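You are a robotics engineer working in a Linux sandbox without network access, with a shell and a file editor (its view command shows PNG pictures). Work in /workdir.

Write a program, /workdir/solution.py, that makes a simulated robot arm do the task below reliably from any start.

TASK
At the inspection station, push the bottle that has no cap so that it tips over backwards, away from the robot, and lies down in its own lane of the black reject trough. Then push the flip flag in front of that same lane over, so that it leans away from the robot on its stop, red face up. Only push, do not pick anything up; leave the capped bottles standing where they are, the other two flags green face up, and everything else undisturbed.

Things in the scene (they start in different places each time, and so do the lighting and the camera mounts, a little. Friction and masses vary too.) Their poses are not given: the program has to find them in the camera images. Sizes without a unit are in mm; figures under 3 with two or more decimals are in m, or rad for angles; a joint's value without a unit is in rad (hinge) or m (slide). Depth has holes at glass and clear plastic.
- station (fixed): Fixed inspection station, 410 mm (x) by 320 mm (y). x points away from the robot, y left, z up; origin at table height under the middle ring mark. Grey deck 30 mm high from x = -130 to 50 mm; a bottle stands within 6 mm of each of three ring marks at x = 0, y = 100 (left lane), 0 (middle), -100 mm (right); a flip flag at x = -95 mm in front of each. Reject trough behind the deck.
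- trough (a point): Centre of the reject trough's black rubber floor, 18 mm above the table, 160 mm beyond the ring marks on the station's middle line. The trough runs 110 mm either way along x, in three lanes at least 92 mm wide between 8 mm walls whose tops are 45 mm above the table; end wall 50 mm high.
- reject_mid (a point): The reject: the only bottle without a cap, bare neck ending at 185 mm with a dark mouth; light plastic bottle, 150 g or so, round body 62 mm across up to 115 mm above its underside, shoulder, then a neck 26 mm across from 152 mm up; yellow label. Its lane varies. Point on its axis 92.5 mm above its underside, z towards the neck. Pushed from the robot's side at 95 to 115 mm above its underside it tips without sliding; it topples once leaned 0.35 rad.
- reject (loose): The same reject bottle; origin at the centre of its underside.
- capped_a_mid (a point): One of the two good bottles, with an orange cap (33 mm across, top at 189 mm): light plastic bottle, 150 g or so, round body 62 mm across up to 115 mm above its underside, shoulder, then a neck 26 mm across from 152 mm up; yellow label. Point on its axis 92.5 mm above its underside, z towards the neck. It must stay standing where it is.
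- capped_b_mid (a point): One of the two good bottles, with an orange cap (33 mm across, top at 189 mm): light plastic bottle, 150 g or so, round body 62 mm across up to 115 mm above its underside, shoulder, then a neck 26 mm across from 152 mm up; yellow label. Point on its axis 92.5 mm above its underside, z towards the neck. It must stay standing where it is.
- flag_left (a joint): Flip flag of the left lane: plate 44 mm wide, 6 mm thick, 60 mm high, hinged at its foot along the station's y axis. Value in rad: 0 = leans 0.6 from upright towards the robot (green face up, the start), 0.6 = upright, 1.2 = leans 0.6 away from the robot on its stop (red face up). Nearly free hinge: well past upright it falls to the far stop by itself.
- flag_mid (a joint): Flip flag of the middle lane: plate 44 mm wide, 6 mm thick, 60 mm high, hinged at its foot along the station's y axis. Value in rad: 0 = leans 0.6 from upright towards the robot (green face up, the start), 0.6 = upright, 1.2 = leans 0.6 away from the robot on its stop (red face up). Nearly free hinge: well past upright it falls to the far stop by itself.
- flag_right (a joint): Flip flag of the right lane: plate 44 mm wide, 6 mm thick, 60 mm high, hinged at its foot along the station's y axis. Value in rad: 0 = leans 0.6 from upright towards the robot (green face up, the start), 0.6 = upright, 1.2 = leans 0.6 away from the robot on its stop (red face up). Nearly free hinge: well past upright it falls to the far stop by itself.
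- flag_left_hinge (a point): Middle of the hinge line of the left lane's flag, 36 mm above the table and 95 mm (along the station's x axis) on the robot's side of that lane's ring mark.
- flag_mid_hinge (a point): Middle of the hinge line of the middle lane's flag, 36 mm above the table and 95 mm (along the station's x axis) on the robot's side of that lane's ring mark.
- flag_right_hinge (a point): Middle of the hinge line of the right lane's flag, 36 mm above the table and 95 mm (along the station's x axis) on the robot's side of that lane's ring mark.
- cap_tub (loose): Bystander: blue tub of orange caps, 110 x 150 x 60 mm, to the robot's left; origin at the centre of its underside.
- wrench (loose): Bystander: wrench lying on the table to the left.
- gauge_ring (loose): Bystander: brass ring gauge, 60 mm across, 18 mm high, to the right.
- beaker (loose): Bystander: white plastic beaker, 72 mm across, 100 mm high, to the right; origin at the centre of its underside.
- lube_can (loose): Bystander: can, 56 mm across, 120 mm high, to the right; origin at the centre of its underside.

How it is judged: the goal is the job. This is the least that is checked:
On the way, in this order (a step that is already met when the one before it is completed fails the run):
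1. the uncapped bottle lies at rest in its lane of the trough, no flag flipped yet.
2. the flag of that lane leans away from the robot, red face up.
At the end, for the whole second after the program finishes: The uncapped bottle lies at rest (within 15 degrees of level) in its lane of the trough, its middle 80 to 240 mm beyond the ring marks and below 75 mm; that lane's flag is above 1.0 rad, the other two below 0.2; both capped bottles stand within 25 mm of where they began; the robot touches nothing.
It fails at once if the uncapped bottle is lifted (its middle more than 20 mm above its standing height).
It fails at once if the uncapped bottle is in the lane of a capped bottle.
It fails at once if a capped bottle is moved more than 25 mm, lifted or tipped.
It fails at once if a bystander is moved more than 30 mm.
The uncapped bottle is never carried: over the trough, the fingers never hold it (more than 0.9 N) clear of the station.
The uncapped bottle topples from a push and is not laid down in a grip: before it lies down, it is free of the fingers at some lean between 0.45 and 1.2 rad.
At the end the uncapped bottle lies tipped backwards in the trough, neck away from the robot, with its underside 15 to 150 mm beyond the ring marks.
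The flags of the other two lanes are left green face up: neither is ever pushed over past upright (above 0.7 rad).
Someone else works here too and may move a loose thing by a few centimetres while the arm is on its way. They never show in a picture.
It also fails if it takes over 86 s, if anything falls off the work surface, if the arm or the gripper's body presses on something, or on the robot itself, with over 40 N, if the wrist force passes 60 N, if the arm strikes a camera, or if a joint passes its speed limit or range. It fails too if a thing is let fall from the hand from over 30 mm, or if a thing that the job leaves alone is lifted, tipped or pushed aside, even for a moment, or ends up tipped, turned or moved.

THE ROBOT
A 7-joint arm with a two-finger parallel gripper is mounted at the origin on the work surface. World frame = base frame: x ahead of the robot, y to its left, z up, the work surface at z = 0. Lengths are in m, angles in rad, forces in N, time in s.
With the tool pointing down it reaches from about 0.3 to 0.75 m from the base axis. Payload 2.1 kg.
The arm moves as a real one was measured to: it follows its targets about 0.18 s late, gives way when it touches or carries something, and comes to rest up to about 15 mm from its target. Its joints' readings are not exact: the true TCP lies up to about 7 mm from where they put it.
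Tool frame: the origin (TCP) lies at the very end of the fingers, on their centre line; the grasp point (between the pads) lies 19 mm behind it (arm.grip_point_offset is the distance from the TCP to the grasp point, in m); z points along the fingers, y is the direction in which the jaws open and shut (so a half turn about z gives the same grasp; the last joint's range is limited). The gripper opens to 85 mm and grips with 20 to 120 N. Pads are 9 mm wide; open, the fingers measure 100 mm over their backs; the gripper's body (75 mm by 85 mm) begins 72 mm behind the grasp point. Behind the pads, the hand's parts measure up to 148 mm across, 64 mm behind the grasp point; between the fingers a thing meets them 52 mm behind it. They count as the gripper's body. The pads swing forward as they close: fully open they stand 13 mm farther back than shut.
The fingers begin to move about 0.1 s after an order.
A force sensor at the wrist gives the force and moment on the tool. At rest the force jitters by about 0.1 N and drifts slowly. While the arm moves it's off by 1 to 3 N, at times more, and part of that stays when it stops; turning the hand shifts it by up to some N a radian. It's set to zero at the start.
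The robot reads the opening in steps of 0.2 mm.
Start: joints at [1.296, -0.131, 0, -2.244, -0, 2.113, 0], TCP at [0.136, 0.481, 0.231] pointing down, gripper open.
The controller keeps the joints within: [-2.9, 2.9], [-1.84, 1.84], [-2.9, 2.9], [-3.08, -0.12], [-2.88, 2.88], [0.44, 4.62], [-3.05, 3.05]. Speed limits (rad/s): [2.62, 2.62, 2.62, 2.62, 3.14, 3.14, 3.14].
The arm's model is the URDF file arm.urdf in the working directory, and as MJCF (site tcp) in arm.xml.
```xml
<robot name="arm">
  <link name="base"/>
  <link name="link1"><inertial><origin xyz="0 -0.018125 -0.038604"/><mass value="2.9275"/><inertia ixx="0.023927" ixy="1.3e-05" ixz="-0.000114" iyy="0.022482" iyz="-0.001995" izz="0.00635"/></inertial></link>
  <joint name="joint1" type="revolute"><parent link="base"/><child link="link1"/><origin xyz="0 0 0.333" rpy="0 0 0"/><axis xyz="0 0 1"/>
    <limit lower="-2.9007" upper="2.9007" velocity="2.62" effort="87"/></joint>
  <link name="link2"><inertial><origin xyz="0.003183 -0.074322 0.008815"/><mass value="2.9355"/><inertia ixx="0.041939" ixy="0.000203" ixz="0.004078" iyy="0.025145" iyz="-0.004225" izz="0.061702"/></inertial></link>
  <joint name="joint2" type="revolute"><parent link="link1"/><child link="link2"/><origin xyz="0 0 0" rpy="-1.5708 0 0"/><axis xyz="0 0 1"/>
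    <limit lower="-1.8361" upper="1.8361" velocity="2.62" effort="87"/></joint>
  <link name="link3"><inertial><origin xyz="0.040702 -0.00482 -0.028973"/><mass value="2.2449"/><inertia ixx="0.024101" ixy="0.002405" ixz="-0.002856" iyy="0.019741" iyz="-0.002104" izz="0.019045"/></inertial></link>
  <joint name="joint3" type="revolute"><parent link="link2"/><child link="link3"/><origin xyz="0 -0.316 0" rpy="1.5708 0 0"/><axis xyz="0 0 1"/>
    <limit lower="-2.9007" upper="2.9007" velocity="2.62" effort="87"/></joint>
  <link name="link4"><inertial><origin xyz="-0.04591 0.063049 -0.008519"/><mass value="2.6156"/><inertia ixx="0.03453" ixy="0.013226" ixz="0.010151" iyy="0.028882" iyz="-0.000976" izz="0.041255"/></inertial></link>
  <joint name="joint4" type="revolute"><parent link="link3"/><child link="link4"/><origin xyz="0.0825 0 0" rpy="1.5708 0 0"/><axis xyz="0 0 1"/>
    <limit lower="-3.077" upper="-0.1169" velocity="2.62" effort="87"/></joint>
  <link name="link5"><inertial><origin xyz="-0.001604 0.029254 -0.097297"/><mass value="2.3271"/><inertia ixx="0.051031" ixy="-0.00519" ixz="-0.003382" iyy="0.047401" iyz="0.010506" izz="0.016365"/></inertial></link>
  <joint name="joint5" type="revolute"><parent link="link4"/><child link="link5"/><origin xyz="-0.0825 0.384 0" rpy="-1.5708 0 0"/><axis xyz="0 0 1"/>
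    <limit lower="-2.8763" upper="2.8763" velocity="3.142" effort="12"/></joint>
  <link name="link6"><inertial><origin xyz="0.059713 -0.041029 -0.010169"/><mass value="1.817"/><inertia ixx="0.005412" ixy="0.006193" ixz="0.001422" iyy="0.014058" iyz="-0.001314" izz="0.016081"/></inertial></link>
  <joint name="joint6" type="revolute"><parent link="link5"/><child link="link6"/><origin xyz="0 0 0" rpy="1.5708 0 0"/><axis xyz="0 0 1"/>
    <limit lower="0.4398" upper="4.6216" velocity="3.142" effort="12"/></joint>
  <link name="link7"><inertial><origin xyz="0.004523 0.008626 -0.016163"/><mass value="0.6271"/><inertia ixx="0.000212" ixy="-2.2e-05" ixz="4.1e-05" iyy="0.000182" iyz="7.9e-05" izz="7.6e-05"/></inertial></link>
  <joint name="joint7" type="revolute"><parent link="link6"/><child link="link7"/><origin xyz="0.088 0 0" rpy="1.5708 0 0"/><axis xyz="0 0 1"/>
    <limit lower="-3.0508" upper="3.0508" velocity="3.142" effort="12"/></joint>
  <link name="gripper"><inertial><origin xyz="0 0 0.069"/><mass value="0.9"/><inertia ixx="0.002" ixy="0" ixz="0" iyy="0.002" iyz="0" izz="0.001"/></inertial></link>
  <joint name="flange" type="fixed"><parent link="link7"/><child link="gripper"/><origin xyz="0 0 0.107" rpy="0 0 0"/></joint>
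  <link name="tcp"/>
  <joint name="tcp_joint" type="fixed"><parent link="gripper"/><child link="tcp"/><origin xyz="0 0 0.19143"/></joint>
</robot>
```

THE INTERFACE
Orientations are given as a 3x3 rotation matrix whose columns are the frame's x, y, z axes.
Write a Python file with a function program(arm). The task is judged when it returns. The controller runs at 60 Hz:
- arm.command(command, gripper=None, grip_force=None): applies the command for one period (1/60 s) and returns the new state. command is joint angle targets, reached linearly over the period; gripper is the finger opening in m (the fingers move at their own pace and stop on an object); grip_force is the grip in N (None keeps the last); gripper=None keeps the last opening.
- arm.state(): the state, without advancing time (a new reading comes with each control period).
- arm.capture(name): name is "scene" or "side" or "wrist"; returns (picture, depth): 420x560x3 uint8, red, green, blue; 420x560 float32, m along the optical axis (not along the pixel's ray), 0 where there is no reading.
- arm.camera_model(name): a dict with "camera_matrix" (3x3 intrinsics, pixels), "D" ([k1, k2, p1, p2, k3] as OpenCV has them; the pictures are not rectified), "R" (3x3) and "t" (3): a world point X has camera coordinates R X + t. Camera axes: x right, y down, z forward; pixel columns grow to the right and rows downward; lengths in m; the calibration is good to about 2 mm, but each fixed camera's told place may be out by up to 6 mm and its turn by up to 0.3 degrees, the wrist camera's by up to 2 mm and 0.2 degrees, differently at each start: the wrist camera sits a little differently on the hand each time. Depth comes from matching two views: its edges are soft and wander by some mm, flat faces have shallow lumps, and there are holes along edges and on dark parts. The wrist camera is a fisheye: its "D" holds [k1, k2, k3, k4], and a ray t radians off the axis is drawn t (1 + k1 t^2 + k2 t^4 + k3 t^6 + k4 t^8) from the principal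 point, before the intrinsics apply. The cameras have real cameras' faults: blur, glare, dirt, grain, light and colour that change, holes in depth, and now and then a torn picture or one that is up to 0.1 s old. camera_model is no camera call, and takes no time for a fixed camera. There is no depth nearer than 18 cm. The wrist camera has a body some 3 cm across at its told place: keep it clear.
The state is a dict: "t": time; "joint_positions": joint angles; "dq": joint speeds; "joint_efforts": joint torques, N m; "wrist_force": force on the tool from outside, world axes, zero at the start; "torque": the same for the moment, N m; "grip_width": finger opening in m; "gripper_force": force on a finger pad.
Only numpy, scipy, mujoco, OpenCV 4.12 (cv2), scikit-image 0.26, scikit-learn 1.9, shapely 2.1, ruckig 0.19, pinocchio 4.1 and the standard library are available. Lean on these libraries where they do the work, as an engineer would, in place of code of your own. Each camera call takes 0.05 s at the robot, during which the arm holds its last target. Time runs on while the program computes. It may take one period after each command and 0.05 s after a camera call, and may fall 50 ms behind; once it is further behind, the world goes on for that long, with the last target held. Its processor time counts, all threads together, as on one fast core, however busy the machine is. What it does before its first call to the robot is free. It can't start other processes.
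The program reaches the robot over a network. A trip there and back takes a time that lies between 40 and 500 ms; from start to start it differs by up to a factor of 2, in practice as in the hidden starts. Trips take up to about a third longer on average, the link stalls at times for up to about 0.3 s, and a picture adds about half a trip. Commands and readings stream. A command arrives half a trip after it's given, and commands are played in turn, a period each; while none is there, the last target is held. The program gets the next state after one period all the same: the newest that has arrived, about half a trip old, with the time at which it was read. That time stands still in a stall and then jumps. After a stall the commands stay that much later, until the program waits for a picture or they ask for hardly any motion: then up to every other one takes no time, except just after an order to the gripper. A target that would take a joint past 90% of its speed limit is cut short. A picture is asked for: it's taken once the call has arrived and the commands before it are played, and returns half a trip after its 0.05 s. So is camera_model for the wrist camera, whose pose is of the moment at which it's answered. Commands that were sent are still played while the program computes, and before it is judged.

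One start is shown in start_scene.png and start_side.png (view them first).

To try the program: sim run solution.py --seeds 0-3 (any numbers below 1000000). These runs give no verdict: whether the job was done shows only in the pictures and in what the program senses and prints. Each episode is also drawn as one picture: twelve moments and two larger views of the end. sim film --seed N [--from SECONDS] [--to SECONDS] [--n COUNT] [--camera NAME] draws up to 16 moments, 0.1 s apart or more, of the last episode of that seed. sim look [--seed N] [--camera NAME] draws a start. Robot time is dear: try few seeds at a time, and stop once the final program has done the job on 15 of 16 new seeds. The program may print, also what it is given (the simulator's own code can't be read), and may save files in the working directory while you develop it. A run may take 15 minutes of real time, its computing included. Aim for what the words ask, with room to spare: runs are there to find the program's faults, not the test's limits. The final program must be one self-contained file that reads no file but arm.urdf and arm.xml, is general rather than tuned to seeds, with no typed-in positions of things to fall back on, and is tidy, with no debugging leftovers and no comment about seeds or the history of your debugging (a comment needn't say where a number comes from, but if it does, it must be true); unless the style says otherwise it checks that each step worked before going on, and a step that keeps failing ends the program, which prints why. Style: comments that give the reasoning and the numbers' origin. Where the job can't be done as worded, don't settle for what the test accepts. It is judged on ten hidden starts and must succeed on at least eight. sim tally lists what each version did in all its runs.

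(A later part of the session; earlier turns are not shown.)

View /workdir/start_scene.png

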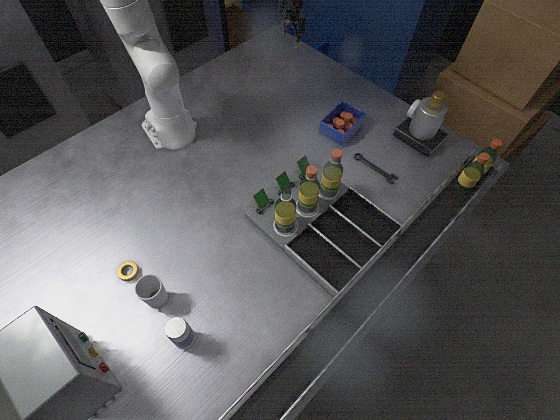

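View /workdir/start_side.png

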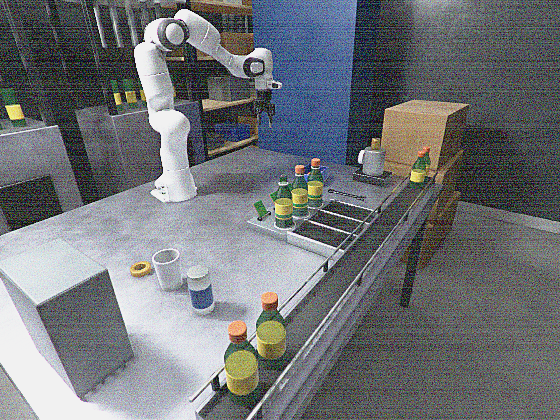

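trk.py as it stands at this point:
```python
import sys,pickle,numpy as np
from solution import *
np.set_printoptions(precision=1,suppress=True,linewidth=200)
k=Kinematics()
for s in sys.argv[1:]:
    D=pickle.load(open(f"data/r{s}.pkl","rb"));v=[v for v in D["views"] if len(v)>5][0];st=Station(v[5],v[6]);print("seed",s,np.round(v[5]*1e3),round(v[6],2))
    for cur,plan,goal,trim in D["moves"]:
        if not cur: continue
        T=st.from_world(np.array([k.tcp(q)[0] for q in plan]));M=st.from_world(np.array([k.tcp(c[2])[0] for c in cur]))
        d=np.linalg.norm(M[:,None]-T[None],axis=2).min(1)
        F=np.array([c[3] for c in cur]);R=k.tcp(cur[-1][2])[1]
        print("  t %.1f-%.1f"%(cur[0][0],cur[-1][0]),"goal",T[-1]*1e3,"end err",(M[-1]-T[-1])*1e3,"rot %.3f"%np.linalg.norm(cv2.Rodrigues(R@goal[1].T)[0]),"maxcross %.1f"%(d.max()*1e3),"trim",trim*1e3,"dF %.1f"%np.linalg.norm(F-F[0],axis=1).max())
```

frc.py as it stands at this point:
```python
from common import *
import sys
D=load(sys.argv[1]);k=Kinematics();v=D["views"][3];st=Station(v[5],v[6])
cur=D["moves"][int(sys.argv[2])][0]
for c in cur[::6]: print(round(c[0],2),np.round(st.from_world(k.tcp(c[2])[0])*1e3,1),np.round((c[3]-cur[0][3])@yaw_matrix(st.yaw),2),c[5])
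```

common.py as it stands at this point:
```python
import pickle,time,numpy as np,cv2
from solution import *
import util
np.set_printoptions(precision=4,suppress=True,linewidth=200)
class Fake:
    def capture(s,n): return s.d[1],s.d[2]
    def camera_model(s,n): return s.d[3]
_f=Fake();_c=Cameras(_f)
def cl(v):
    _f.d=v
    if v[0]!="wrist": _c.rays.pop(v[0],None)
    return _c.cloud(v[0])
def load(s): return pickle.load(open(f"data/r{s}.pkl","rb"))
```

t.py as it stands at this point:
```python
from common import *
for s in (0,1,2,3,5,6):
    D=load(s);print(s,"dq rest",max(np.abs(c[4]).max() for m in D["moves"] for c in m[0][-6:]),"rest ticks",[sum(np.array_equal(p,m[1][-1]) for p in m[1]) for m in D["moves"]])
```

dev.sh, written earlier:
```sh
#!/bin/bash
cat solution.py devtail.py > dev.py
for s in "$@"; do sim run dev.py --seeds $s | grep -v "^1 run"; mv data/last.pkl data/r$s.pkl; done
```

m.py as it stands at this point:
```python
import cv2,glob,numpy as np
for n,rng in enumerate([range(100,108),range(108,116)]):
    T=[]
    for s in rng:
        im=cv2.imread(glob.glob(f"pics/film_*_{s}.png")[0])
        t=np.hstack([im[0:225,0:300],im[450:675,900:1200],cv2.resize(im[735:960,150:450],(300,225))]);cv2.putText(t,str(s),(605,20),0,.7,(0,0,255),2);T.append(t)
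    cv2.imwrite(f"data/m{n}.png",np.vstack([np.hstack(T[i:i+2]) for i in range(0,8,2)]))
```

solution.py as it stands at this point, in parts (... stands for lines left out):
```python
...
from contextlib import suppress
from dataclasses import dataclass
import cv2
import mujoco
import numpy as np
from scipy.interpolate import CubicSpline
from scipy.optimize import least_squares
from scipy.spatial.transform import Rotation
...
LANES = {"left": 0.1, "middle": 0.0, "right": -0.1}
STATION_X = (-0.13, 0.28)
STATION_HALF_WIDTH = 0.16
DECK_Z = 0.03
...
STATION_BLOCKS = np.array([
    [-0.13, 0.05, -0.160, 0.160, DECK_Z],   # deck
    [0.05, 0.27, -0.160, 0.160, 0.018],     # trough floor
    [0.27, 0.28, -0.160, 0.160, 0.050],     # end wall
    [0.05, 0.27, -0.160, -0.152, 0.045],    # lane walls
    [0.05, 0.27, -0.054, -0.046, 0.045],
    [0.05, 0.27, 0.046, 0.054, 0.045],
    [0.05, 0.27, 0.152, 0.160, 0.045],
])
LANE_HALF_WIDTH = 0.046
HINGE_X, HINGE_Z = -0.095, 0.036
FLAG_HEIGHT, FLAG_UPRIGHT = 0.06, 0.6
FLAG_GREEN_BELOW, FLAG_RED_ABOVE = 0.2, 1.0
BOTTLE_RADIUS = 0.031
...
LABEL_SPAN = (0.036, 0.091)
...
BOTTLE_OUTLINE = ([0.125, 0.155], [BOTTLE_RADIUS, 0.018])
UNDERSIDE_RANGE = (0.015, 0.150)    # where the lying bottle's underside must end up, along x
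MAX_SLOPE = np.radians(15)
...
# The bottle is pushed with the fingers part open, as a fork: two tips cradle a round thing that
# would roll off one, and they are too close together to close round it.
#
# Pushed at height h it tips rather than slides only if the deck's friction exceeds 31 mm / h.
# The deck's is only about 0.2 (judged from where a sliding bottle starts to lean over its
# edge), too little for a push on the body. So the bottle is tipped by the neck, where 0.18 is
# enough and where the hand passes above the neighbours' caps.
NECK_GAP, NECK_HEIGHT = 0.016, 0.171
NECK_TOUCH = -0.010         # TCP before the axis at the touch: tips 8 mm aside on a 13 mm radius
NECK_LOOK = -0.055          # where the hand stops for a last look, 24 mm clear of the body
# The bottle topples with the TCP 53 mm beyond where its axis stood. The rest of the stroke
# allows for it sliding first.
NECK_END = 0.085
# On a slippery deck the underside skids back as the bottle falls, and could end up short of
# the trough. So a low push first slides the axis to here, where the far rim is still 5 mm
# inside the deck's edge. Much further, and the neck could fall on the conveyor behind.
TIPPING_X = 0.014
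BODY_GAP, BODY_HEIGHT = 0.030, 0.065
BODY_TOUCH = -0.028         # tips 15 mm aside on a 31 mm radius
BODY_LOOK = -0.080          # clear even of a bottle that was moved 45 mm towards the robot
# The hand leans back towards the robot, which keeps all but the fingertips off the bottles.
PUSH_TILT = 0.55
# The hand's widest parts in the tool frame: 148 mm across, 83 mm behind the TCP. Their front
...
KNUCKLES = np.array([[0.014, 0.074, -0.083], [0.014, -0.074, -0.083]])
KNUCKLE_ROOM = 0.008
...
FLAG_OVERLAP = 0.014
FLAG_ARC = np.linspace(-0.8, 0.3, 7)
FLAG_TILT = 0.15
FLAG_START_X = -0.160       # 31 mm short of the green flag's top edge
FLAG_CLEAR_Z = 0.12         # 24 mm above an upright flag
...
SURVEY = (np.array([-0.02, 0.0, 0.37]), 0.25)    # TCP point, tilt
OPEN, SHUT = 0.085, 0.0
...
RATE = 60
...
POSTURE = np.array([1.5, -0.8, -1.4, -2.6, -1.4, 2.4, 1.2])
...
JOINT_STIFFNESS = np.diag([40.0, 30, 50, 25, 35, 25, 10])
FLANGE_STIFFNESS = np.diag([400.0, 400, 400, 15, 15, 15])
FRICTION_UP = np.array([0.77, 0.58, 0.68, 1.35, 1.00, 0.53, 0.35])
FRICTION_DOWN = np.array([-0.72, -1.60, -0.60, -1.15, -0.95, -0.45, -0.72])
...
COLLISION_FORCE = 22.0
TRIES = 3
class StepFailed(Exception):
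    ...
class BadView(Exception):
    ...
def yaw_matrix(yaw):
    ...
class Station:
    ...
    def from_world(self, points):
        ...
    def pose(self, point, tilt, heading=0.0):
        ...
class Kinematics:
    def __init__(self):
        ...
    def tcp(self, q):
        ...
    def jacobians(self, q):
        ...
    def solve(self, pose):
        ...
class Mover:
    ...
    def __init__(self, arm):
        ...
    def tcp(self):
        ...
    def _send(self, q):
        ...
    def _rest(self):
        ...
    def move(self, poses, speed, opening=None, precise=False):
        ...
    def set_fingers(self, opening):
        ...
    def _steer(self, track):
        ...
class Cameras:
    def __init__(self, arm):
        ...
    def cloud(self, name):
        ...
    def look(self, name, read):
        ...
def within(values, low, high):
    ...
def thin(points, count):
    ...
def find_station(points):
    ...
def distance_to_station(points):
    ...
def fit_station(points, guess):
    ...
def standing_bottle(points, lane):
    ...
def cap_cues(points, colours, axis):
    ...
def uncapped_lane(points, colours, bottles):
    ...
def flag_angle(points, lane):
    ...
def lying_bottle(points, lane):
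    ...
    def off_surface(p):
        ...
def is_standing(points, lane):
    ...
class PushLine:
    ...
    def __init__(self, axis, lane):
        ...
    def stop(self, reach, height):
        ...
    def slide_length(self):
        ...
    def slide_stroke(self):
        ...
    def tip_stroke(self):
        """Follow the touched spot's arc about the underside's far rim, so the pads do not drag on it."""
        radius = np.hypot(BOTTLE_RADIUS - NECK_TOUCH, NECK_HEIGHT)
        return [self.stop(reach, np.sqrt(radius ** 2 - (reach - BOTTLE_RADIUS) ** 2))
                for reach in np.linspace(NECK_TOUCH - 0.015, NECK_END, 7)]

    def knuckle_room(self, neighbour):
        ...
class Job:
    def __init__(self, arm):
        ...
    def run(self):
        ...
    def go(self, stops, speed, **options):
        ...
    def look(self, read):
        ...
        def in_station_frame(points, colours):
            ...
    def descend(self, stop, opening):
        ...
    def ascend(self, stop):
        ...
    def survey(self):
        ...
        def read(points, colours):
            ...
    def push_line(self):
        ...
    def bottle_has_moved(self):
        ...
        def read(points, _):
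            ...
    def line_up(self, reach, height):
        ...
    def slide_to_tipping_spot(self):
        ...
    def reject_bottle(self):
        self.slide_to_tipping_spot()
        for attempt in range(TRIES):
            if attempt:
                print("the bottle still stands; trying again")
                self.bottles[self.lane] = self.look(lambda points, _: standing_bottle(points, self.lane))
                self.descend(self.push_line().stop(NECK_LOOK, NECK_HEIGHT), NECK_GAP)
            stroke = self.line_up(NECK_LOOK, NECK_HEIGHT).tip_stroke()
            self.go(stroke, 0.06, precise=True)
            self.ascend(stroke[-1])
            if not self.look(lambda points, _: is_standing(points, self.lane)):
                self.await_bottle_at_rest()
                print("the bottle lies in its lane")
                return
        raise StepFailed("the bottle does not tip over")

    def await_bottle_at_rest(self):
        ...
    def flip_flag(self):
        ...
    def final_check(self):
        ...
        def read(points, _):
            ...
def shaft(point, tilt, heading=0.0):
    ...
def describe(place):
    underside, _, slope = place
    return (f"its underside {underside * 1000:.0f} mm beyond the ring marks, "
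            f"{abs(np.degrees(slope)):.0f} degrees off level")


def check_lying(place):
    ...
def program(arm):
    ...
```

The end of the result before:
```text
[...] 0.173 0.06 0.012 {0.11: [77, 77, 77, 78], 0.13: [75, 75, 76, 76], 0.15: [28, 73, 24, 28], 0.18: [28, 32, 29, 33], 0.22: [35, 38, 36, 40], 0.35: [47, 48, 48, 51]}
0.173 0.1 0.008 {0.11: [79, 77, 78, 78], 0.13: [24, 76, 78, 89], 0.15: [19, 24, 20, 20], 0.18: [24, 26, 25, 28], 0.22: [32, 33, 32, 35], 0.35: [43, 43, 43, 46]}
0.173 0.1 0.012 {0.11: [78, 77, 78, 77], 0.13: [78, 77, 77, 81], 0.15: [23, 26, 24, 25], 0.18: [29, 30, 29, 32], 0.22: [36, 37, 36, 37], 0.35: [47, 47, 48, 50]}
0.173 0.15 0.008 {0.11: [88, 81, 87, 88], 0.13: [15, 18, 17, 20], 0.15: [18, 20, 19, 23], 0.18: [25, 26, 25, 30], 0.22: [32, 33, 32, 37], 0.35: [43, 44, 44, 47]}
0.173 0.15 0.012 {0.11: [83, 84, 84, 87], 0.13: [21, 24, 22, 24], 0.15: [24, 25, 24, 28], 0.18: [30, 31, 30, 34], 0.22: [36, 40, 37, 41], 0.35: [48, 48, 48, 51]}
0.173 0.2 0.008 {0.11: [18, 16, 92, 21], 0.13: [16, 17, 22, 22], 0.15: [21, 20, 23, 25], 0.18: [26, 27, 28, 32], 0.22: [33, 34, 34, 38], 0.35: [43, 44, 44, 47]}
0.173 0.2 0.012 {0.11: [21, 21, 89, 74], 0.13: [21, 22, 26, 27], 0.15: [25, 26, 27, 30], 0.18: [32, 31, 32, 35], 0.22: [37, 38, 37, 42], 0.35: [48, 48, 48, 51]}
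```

```bash
cd /workdir; python - <<'E'
s=open("solution.py").read()
def rep(a,b):
    global s
    assert a in s,a
    s=s.replace(a,b)
rep('''NECK_GAP, NECK_HEIGHT = 0.016, 0.171
NECK_TOUCH = -0.010         # TCP before the axis at the touch: tips 8 mm aside on a 13 mm radius
''','''NECK_GAP, NECK_HEIGHT = 0.016, 0.173
# Even 0.18 is marginal, so the push is brisk: struck well above its centre of mass, the bottle
# has begun to lean before it can slide, and a leaning bottle needs less friction.
NECK_SPEED = 0.14
# TCP before the axis at the touch: tips 8 mm aside on a 13 mm radius, their edges 3 mm ahead.
NECK_TOUCH = -0.013
''')
rep('''far rim is still 5 mm
# inside the deck's edge. Much further, and the neck could fall on the conveyor behind.
TIPPING_X = 0.014''','''far rim is still 8 mm
# inside the deck's edge. If the rim slips off that edge, the bottle lands some 30 mm further
# on, where its neck can catch on the conveyor that overhangs the trough's end.
TIPPING_X = 0.011''')
rep("self.go(stroke, 0.06, precise=True)","self.go(stroke, NECK_SPEED, precise=True)")
rep("NECK_TOUCH - 0.015","NECK_TOUCH - 0.012")
rep("TCP 53 mm beyond","TCP about 50 mm beyond")
rep('''            f"{abs(np.degrees(slope)):.0f} degrees off level")''','''            f"its neck pointing {abs(np.degrees(slope)):.0f} degrees {'up' if slope > 0 else 'down'}")''')
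open("solution.py","w").write(s)
E
./dev.sh 114 115 103 112 5 | grep -E "^seed.*ran|peaks|done|stopp|badview| 1[5-9]\.[0-9] " | cut -c1-160; python trk.py 114 115 103 112 5 | awk '/seed/{n=0} {n++} n==1||n==7'; python frc.py 115 5
```

```text
seed 114: ran (40.47 s, 0.59 s of it while the program computed)
  peaks (forces smoothed over 0.04 s; joint_speed as a share of its limit): {'wrist_N': 1.36, 'joint_speed': 0.3}
          16.8 {'middle': ([ 0.0114, -0.0019]), 'left': ([-0.0006,  0.1022]), 'right': ([-0.0009, -0.1016])}
    done: the bottle lies with its underside 37 mm beyond the ring marks, its neck pointing 8 degrees down; the rest of the station is as it was
seed 115: ran (41.45 s, 0.43 s of it while the program computed)
  peaks (forces smoothed over 0.04 s; joint_speed as a share of its limit): {'wrist_N': 1.35, 'joint_speed': 0.29}
          17.1 {'right': ([ 0.0104, -0.1026]), 'middle': ([-0.0045, -0.0002]), 'left': ([-0.0065,  0.0971])}
    done: the bottle lies with its underside 35 mm beyond the ring marks, its neck pointing 9 degrees down; the rest of the station is as it was
seed 103: ran (43.44 s, 0.92 s of it while the program computed)
  peaks (forces smoothed over 0.04 s; joint_speed as a share of its limit): {'wrist_N': 1.48, 'joint_speed': 0.33}
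          18.1 {'left': ([0.0112, 0.0978]), 'middle': ([ 0.0003, -0.0005]), 'right': ([-0.0022, -0.0961])}
    done: the bottle lies with its underside 37 mm beyond the ring marks, its neck pointing 8 degrees down; the rest of the station is as it was
seed 112: ran (42.41 s, 0.73 s of it while the program computed)
  peaks (forces smoothed over 0.04 s; joint_speed as a share of its limit): {'wrist_N': 1.51, 'joint_speed': 0.29}
          17.5 {'middle': ([0.0085, 0.0042]), 'right': ([ 0.0025, -0.097 ]), 'left': ([-0.0064,  0.0997])}
    done: the bottle lies with its underside 30 mm beyond the ring marks, its neck pointing 6 degrees down; the rest of the station is as it was
seed 5: ran (38.97 s, 0.61 s of it while the program computed)
  peaks (forces smoothed over 0.04 s; joint_speed as a share of its limit): {'wrist_N': 1.51, 'joint_speed': 0.3}
          16.2 {'middle': ([0.0084, 0.0041]), 'right': ([-0.0025, -0.0965]), 'left': ([-0.0069,  0.0982])}
    done: the bottle lies with its underside 30 mm beyond the ring marks, its neck pointing 7 degrees down; the rest of the station is as it was
seed 114 [612. -84.   1.] 0.08
  t 16.9-18.7 goal [ 94.4  -0.9 199.9] end err [ 0.   0.9 -0.3] rot 0.007 maxcross 3.6 trim [ 0.4 -0.6 -0.8] dF 2.4
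seed 115 [610.  18.   1.] 0.13
  t 17.1-18.9 goal [  92.9 -101.9  198.3] end err [-0.1  0.9 -0.4] rot 0.007 maxcross 4.2 trim [ 0.2 -0.6 -0.9] dF 2.4
seed 103 [588. -65.   3.] 0.14
  t 18.1-20.0 goal [ 93.2 101.8 199.5] end err [-0.4  1.1 -0.1] rot 0.006 maxcross 2.4 trim [-0.1 -0.  -0.6] dF 3.2
seed 112 [575.  75.   5.] -0.19
  t 17.6-19.4 goal [ 90.1   3.6 198.1] end err [-1.1  0.9 -0.5] rot 0.002 maxcross 6.3 trim [-0.1  0.2 -0.6] dF 3.7
seed 5 [616.  67.   3.] -0.09
  t 16.2-17.9 goal [ 90.6   3.9 198.3] end err [-0.9  1.5 -1.5] rot 0.003 maxcross 8.3 trim [ 0.1  0.6 -1.3] dF 3.3
17.07 [ -44.  -101.6  202.5] [0. 0. 0.] 0.016
17.17 [ -44.  -101.6  202.5] [0.08 0.06 0.11] 0.016
17.26 [ -44.  -101.6  202.5] [ 0.31 -0.3  -0.15] 0.016
17.36 [ -44.  -101.6  202.5] [ 0.39 -0.01 -0.13] 0.016
17.47 [ -44.  -101.6  202.5] [ 0.39  0.38 -0.04] 0.016
17.56 [ -43.7 -101.7  202.2] [-0.34  0.17  0.65] 0.016
17.66 [ -39.5 -101.8  200.5] [-1.95  0.35  0.7 ] 0.016
17.76 [ -30.9 -102.1  198.2] [-1.46  0.1  -0.74] 0.016
17.87 [ -15.7 -101.8  199.7] [-0.26 -1.03 -0.97] 0.016
17.97 [   2.8 -101.5  204.6] [-0.25 -0.91  1.09] 0.016
18.06 [  21.8 -101.2  208.8] [-0.3  -0.26 -0.85] 0.016
18.17 [  44.7 -100.9  211.6] [-1.39 -0.74  0.82] 0.016
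18.27 [  63.8 -100.1  211.4] [-1.16  0.2   0.1 ] 0.016
18.37 [ 79.3 -99.3 208.9] [ 0.99 -0.19  0.13] 0.016
18.46 [ 89.1 -98.7 205.6] [ 1.2   0.31 -0.63] 0.016
18.56 [ 94.5 -98.2 202.4] [ 0.12 -0.4   0.37] 0.016
18.66 [ 96.2 -98.7 200.7] [ 0.58  0.07 -0.09] 0.016
18.76 [ 96.6 -99.7 200.3] [ 0.02 -0.08  0.01] 0.016
18.87 [  96.9 -100.4  200.5] [-0.05 -0.    0.38] 0.016
```

```bash
cd /workdir; cat > t.py <<'E'
from common import *
k=Kinematics()
for s in (114,115,103,112,5):
    D=load(s);v=[v for v in D["views"] if len(v)>5][3];st=Station(v[5],v[6]);cur,plan,_,_=D["moves"][5]
    T=st.from_world(np.array([k.tcp(q)[0] for q in plan]));M=st.from_world(np.array([k.tcp(c[2])[0] for c in cur]));ax=T[-1,0]-NECK_END
    print(s,[(r,round(1e3*(np.interp(ax+r/1e3,M[:,0],M[:,1])-np.interp(ax+r/1e3,T[:,0],T[:,1])),1).item(),round(1e3*(np.interp(ax+r/1e3,M[:,0],M[:,2])-.03)).__int__()) for r in(-13,0,20,40,60)])
E
python t.py
```

```text
114 [(-13, 0.3, 172), (0, 0.5, 176), (20, 0.5, 179), (40, 0.7, 181), (60, 1.4, 179)]
115 [(-13, 0.6, 173), (0, 0.7, 176), (20, 0.6, 180), (40, 1.1, 181), (60, 1.8, 180)]
103 [(-13, 0.4, 172), (0, 0.5, 174), (20, 0.8, 177), (40, 1.2, 178), (60, 1.1, 178)]
112 [(-13, -1.0, 170), (0, -1.1, 173), (20, -1.3, 177), (40, -2.2, 180), (60, -3.2, 181)]
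5 [(-13, -1.5, 173), (0, -2.0, 177), (20, -2.6, 182), (40, -3.2, 185), (60, -3.6, 184)]
```

```bash
cd /workdir; sim run solution.py --seeds 200-207 | grep -vE "lies in its lane|printed|drawn"
```

```text
seed 200: ran (42.75 s, 0.6 s of it while the program computed)
  peaks (forces smoothed over 0.04 s; joint_speed as a share of its limit): {'wrist_N': 1.45, 'joint_speed': 0.29}
    the uncapped bottle is in the middle lane
    the flag is red face up, at 1.19 rad
    done: the bottle lies with its underside 34 mm beyond the ring marks, its neck pointing 7 degrees down; the rest of the station is as it was
seed 201: ran (39.83 s, 0.62 s of it while the program computed)
  peaks (forces smoothed over 0.04 s; joint_speed as a share of its limit): {'wrist_N': 1.44, 'joint_speed': 0.4}
    the uncapped bottle is in the left lane
    the flag is red face up, at 1.20 rad
    done: the bottle lies with its underside 34 mm beyond the ring marks, its neck pointing 6 degrees down; the rest of the station is as it was
seed 202: ran (43.31 s, 0.57 s of it while the program computed)
  peaks (forces smoothed over 0.04 s; joint_speed as a share of its limit): {'wrist_N': 1.36, 'joint_speed': 0.3}
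    the uncapped bottle is in the middle lane
    the flag is red face up, at 1.19 rad
    done: the bottle lies with its underside 39 mm beyond the ring marks, its neck pointing 6 degrees down; the rest of the station is as it was
seed 203: ran (38.84 s, 0.62 s of it while the program computed)
  peaks (forces smoothed over 0.04 s; joint_speed as a share of its limit): {'wrist_N': 1.39, 'joint_speed': 0.29}
    the uncapped bottle is in the right lane
    the flag is red face up, at 1.18 rad
    done: the bottle lies with its underside 32 mm beyond the ring marks, its neck pointing 9 degrees down; the rest of the station is as it was
seed 204: ran (41.42 s, 0.68 s of it while the program computed)
  peaks (forces smoothed over 0.04 s; joint_speed as a share of its limit): {'wrist_N': 1.75, 'joint_speed': 0.44}
    the uncapped bottle is in the left lane
    the flag is red face up, at 1.17 rad
    done: the bottle lies with its underside 34 mm beyond the ring marks, its neck pointing 7 degrees down; the rest of the station is as it was
seed 205: ran (42.81 s, 0.72 s of it while the program computed)
  peaks (forces smoothed over 0.04 s; joint_speed as a share of its limit): {'wrist_N': 1.58, 'joint_speed': 0.4}
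    the uncapped bottle is in the left lane
    the flag is red face up, at 1.20 rad
    done: the bottle lies with its underside 34 mm beyond the ring marks, its neck pointing 7 degrees down; the rest of the station is as it was
seed 206: ran (44.4 s, 0.72 s of it while the program computed)
  peaks (forces smoothed over 0.04 s; joint_speed as a share of its limit): {'wrist_N': 1.46, 'joint_speed': 0.4}
    the uncapped bottle is in the left lane
    the flag is red face up, at 1.19 rad
    done: the bottle lies with its underside 32 mm beyond the ring marks, its neck pointing 8 degrees down; the rest of the station is as it was
seed 207: ran (38.87 s, 0.72 s of it while the program computed)
  peaks (forces smoothed over 0.04 s; joint_speed as a share of its limit): {'wrist_N': 1.44, 'joint_speed': 0.38}
    the uncapped bottle is in the left lane
    the flag is red face up, at 1.19 rad
    done: the bottle lies with its underside 31 mm beyond the ring marks, its neck pointing 9 degrees down; the rest of the station is as it was
8 run
```

```bash
cd /workdir; sim run solution.py --seeds 208-215 | grep -vE "lies in its lane|printed|drawn"; sed -i 's/range(100,108),range(108,116)/range(200,208),range(208,216)/' m.py; python m.py; sim tally | tail -3; sed -n 50,80p solution.py
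```

View /workdir/data/m0.png

View /workdir/data/m1.png

```text
seed 208: ran (41.03 s, 0.63 s of it while the program computed)
  peaks (forces smoothed over 0.04 s; joint_speed as a share of its limit): {'wrist_N': 1.39, 'joint_speed': 0.3}
    the uncapped bottle is in the right lane
    the flag is red face up, at 1.19 rad
    done: the bottle lies with its underside 32 mm beyond the ring marks, its neck pointing 7 degrees down; the rest of the station is as it was
seed 209: ran (39.64 s, 0.72 s of it while the program computed)
  peaks (forces smoothed over 0.04 s; joint_speed as a share of its limit): {'wrist_N': 1.62, 'joint_speed': 0.44}
    the uncapped bottle is in the left lane
    the flag is red face up, at 1.19 rad
    done: the bottle lies with its underside 35 mm beyond the ring marks, its neck pointing 8 degrees down; the rest of the station is as it was
seed 210: ran (43.46 s, 0.81 s of it while the program computed)
  peaks (forces smoothed over 0.04 s; joint_speed as a share of its limit): {'wrist_N': 1.38, 'joint_speed': 0.28}
    the uncapped bottle is in the right lane
    the flag is red face up, at 1.17 rad
    done: the bottle lies with its underside 35 mm beyond the ring marks, its neck pointing 7 degrees down; the rest of the station is as it was
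seed 211: ran (45.68 s, 1.14 s of it while the program computed)
  peaks (forces smoothed over 0.04 s; joint_speed as a share of its limit): {'wrist_N': 1.84, 'joint_speed': 0.37}
    the uncapped bottle is in the left lane
    the flag is red face up, at 1.19 rad
    done: the bottle lies with its underside 32 mm beyond the ring marks, its neck pointing 7 degrees down; the rest of the station is as it was
seed 212: ran (38.3 s, 0.62 s of it while the program computed)
  peaks (forces smoothed over 0.04 s; joint_speed as a share of its limit): {'wrist_N': 1.36, 'joint_speed': 0.3}
    the uncapped bottle is in the middle lane
    the flag is red face up, at 1.18 rad
    done: the bottle lies with its underside 33 mm beyond the ring marks, its neck pointing 6 degrees down; the rest of the station is as it was
seed 213: ran (40.44 s, 0.41 s of it while the program computed)
  peaks (forces smoothed over 0.04 s; joint_speed as a share of its limit): {'wrist_N': 1.4, 'joint_speed': 0.29}
    the uncapped bottle is in the right lane
    the flag is red face up, at 1.20 rad
    done: the bottle lies with its underside 36 mm beyond the ring marks, its neck pointing 7 degrees down; the rest of the station is as it was
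seed 214: ran (42.69 s, 0.52 s of it while the program computed)
  peaks (forces smoothed over 0.04 s; joint_speed as a share of its limit): {'wrist_N': 1.39, 'joint_speed': 0.34}
    the uncapped bottle is in the left lane
    the flag is red face up, at 1.19 rad
    done: the bottle lies with its underside 39 mm beyond the ring marks, its neck pointing 7 degrees down; the rest of the station is as it was
seed 215: ran (41.55 s, 0.47 s of it while the program computed)
  peaks (forces smoothed over 0.04 s; joint_speed as a share of its limit): {'wrist_N': 1.35, 'joint_speed': 0.35}
    the uncapped bottle is in the right lane
    the flag is red face up, at 1.19 rad
    done: the bottle lies with its underside 34 mm beyond the ring marks, its neck pointing 7 degrees down; the rest of the station is as it was
8 run
version 10, solution.py: 16 runs, on seeds 100-115; peak wrist force 2 N, highest fall 12 mm, largest shift of a thing to be left alone 0 mm
version 11, dev.py: 5 runs, on seeds 5,103,112,114-115; peak wrist force 2 N, highest fall 3 mm, largest shift of a thing to be left alone 0 mm
version 12, solution.py as it stands: 16 runs, on seeds 200-215; peak wrist force 2 N, highest fall 2 mm, largest shift of a thing to be left alone 0 mm

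# ---- The pushes ---------------------------------------------------------------------------
# The bottle is pushed with the fingers part open, as a fork: two tips cradle a round thing that
# would roll off one, and they are too close together to close round it.
#
# Pushed at height h it tips rather than slides only if the deck's friction exceeds 31 mm / h.
# The deck's is only about 0.2 (judged from where a sliding bottle starts to lean over its
# edge), too little for a push on the body. So the bottle is tipped by the neck, where 0.18 is
# enough and where the hand passes above the neighbours' caps.
NECK_GAP, NECK_HEIGHT = 0.016, 0.173
# Even 0.18 is marginal, so the push is brisk: struck well above its centre of mass, the bottle
# has begun to lean before it can slide, and a leaning bottle needs less friction.
NECK_SPEED = 0.14
# TCP before the axis at the touch: tips 8 mm aside on a 13 mm radius, their edges 3 mm ahead.
NECK_TOUCH = -0.013
NECK_LOOK = -0.055          # where the hand stops for a last look, 24 mm clear of the body
# The bottle topples with the TCP about 50 mm beyond where its axis stood. The rest of the stroke
# allows for it sliding first.
NECK_END = 0.085
# On a slippery deck the underside skids back as the bottle falls, and could end up short of
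# the trough. So a low push first slides the axis to here, where the far rim is still 8 mm
# inside the deck's edge. If the rim slips off that edge, the bottle lands some 30 mm further
# on, where its neck can catch on the conveyor that overhangs the trough's end.
TIPPING_X = 0.011
BODY_GAP, BODY_HEIGHT = 0.030, 0.065
BODY_TOUCH = -0.028         # tips 15 mm aside on a 31 mm radius
BODY_LOOK = -0.080          # clear even of a bottle that was moved 45 mm towards the robot
# The hand leans back towards the robot, which keeps all but the fingertips off the bottles.
PUSH_TILT = 0.55
# The hand's widest parts in the tool frame: 148 mm across, 83 mm behind the TCP. Their front
# edge is taken to be 14 mm off the hand's middle plane.
```

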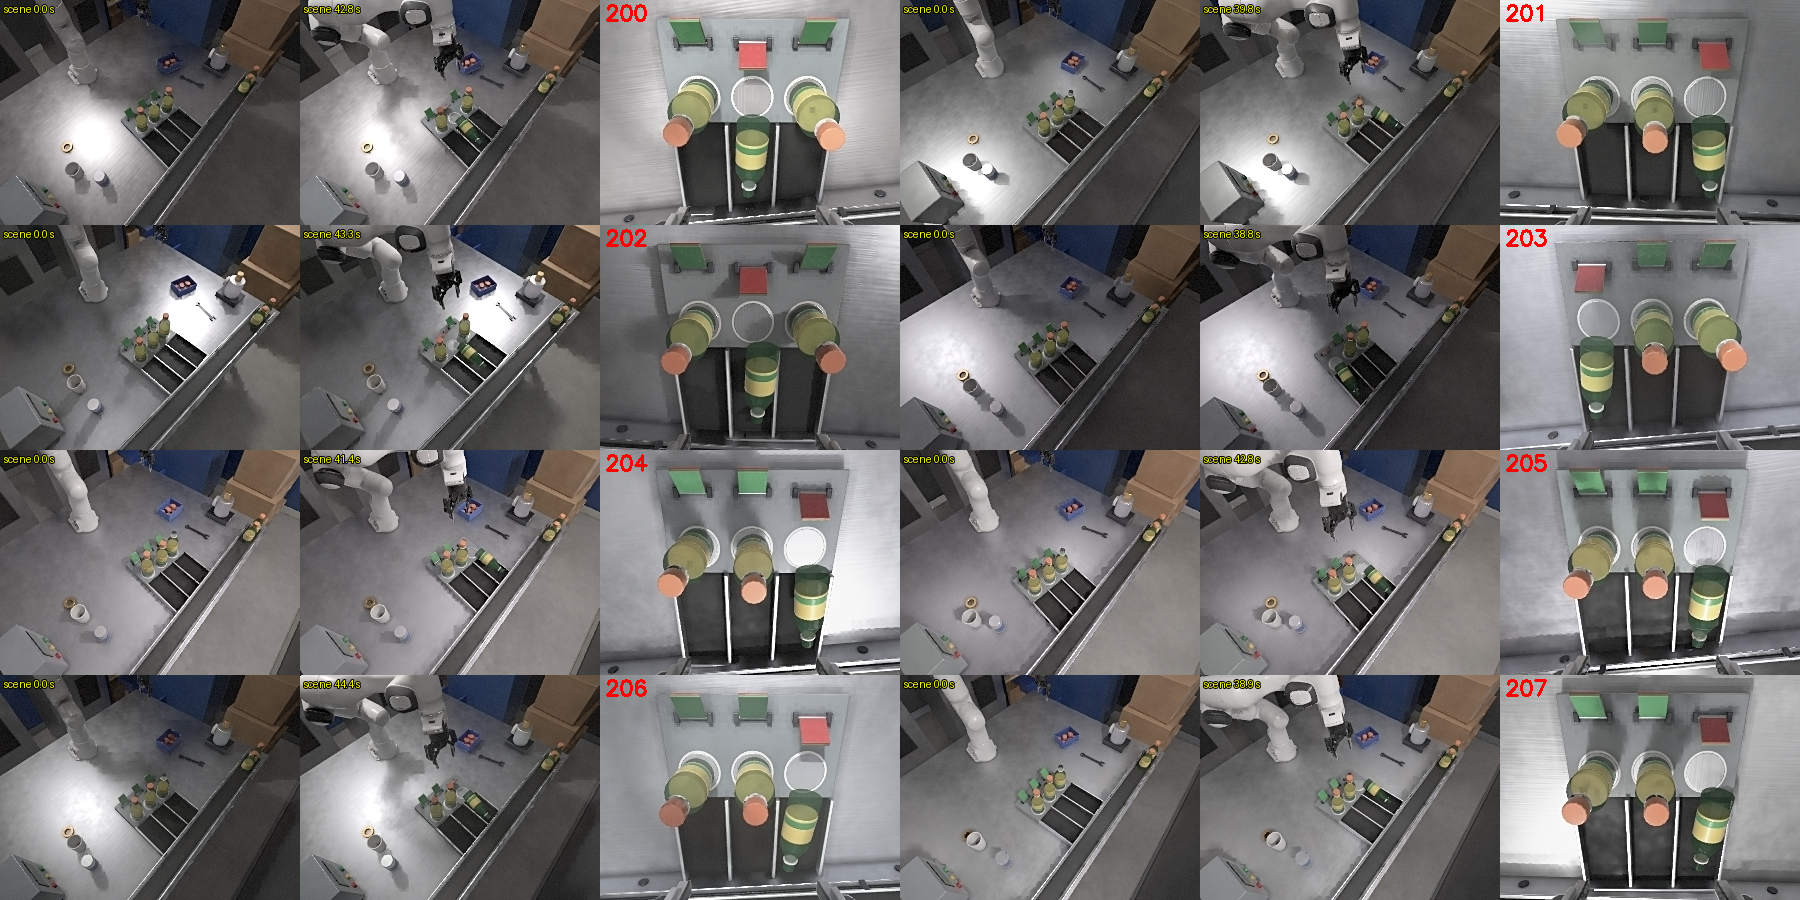

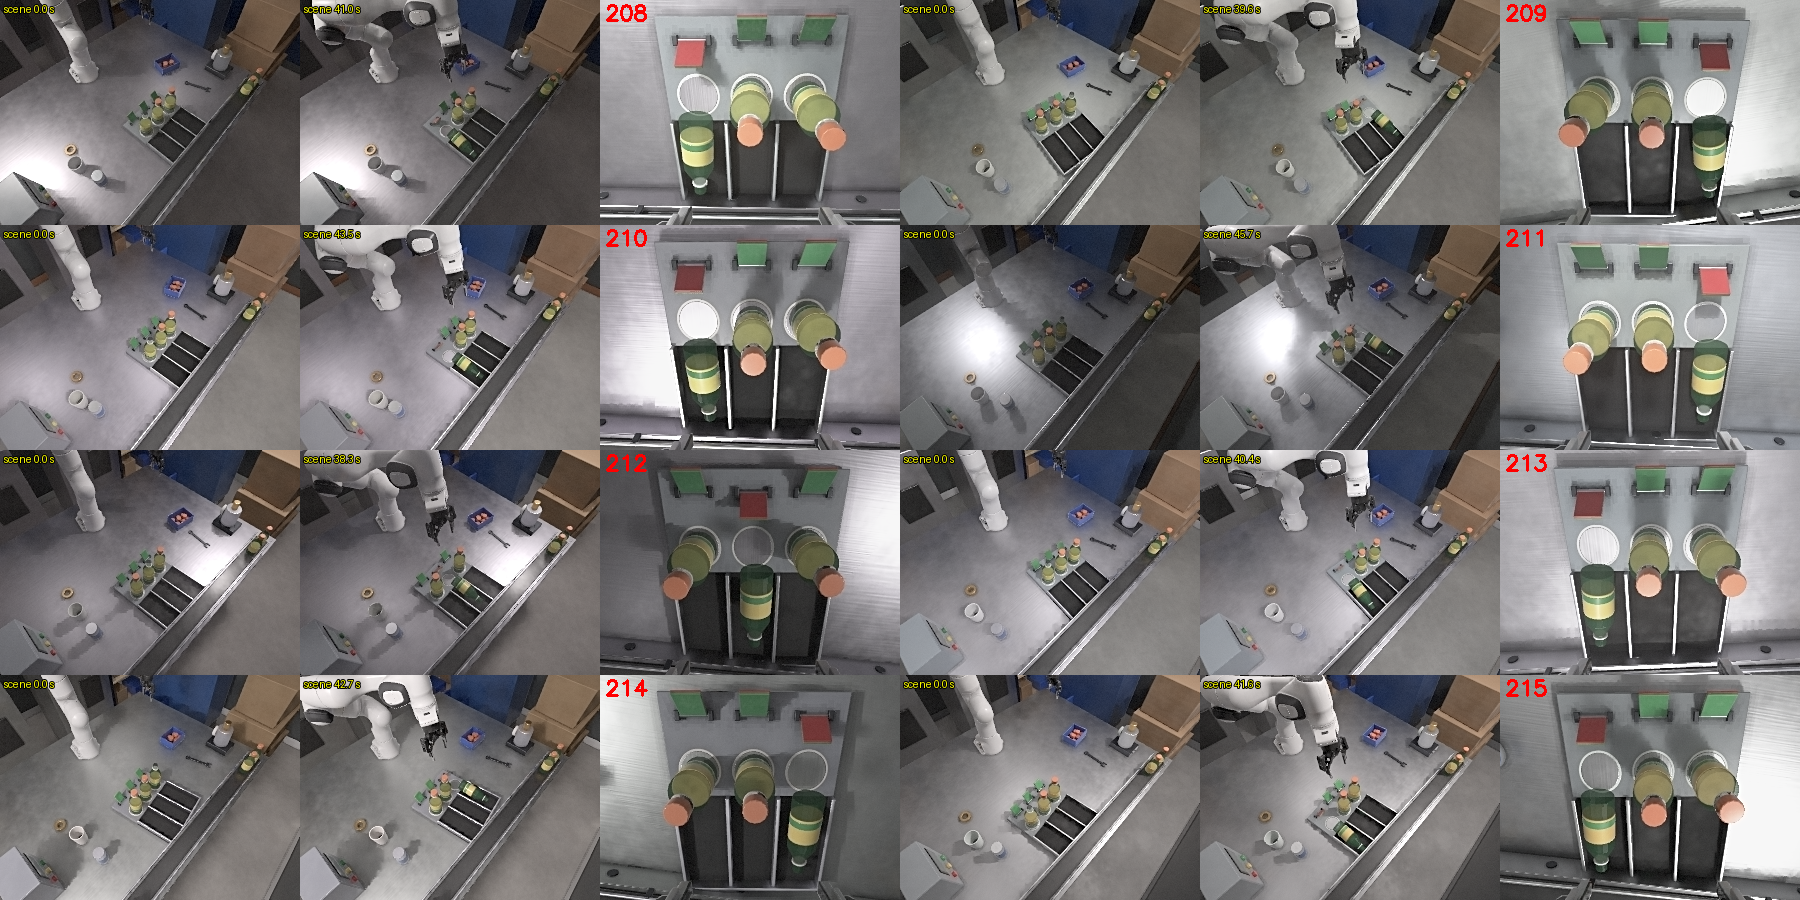

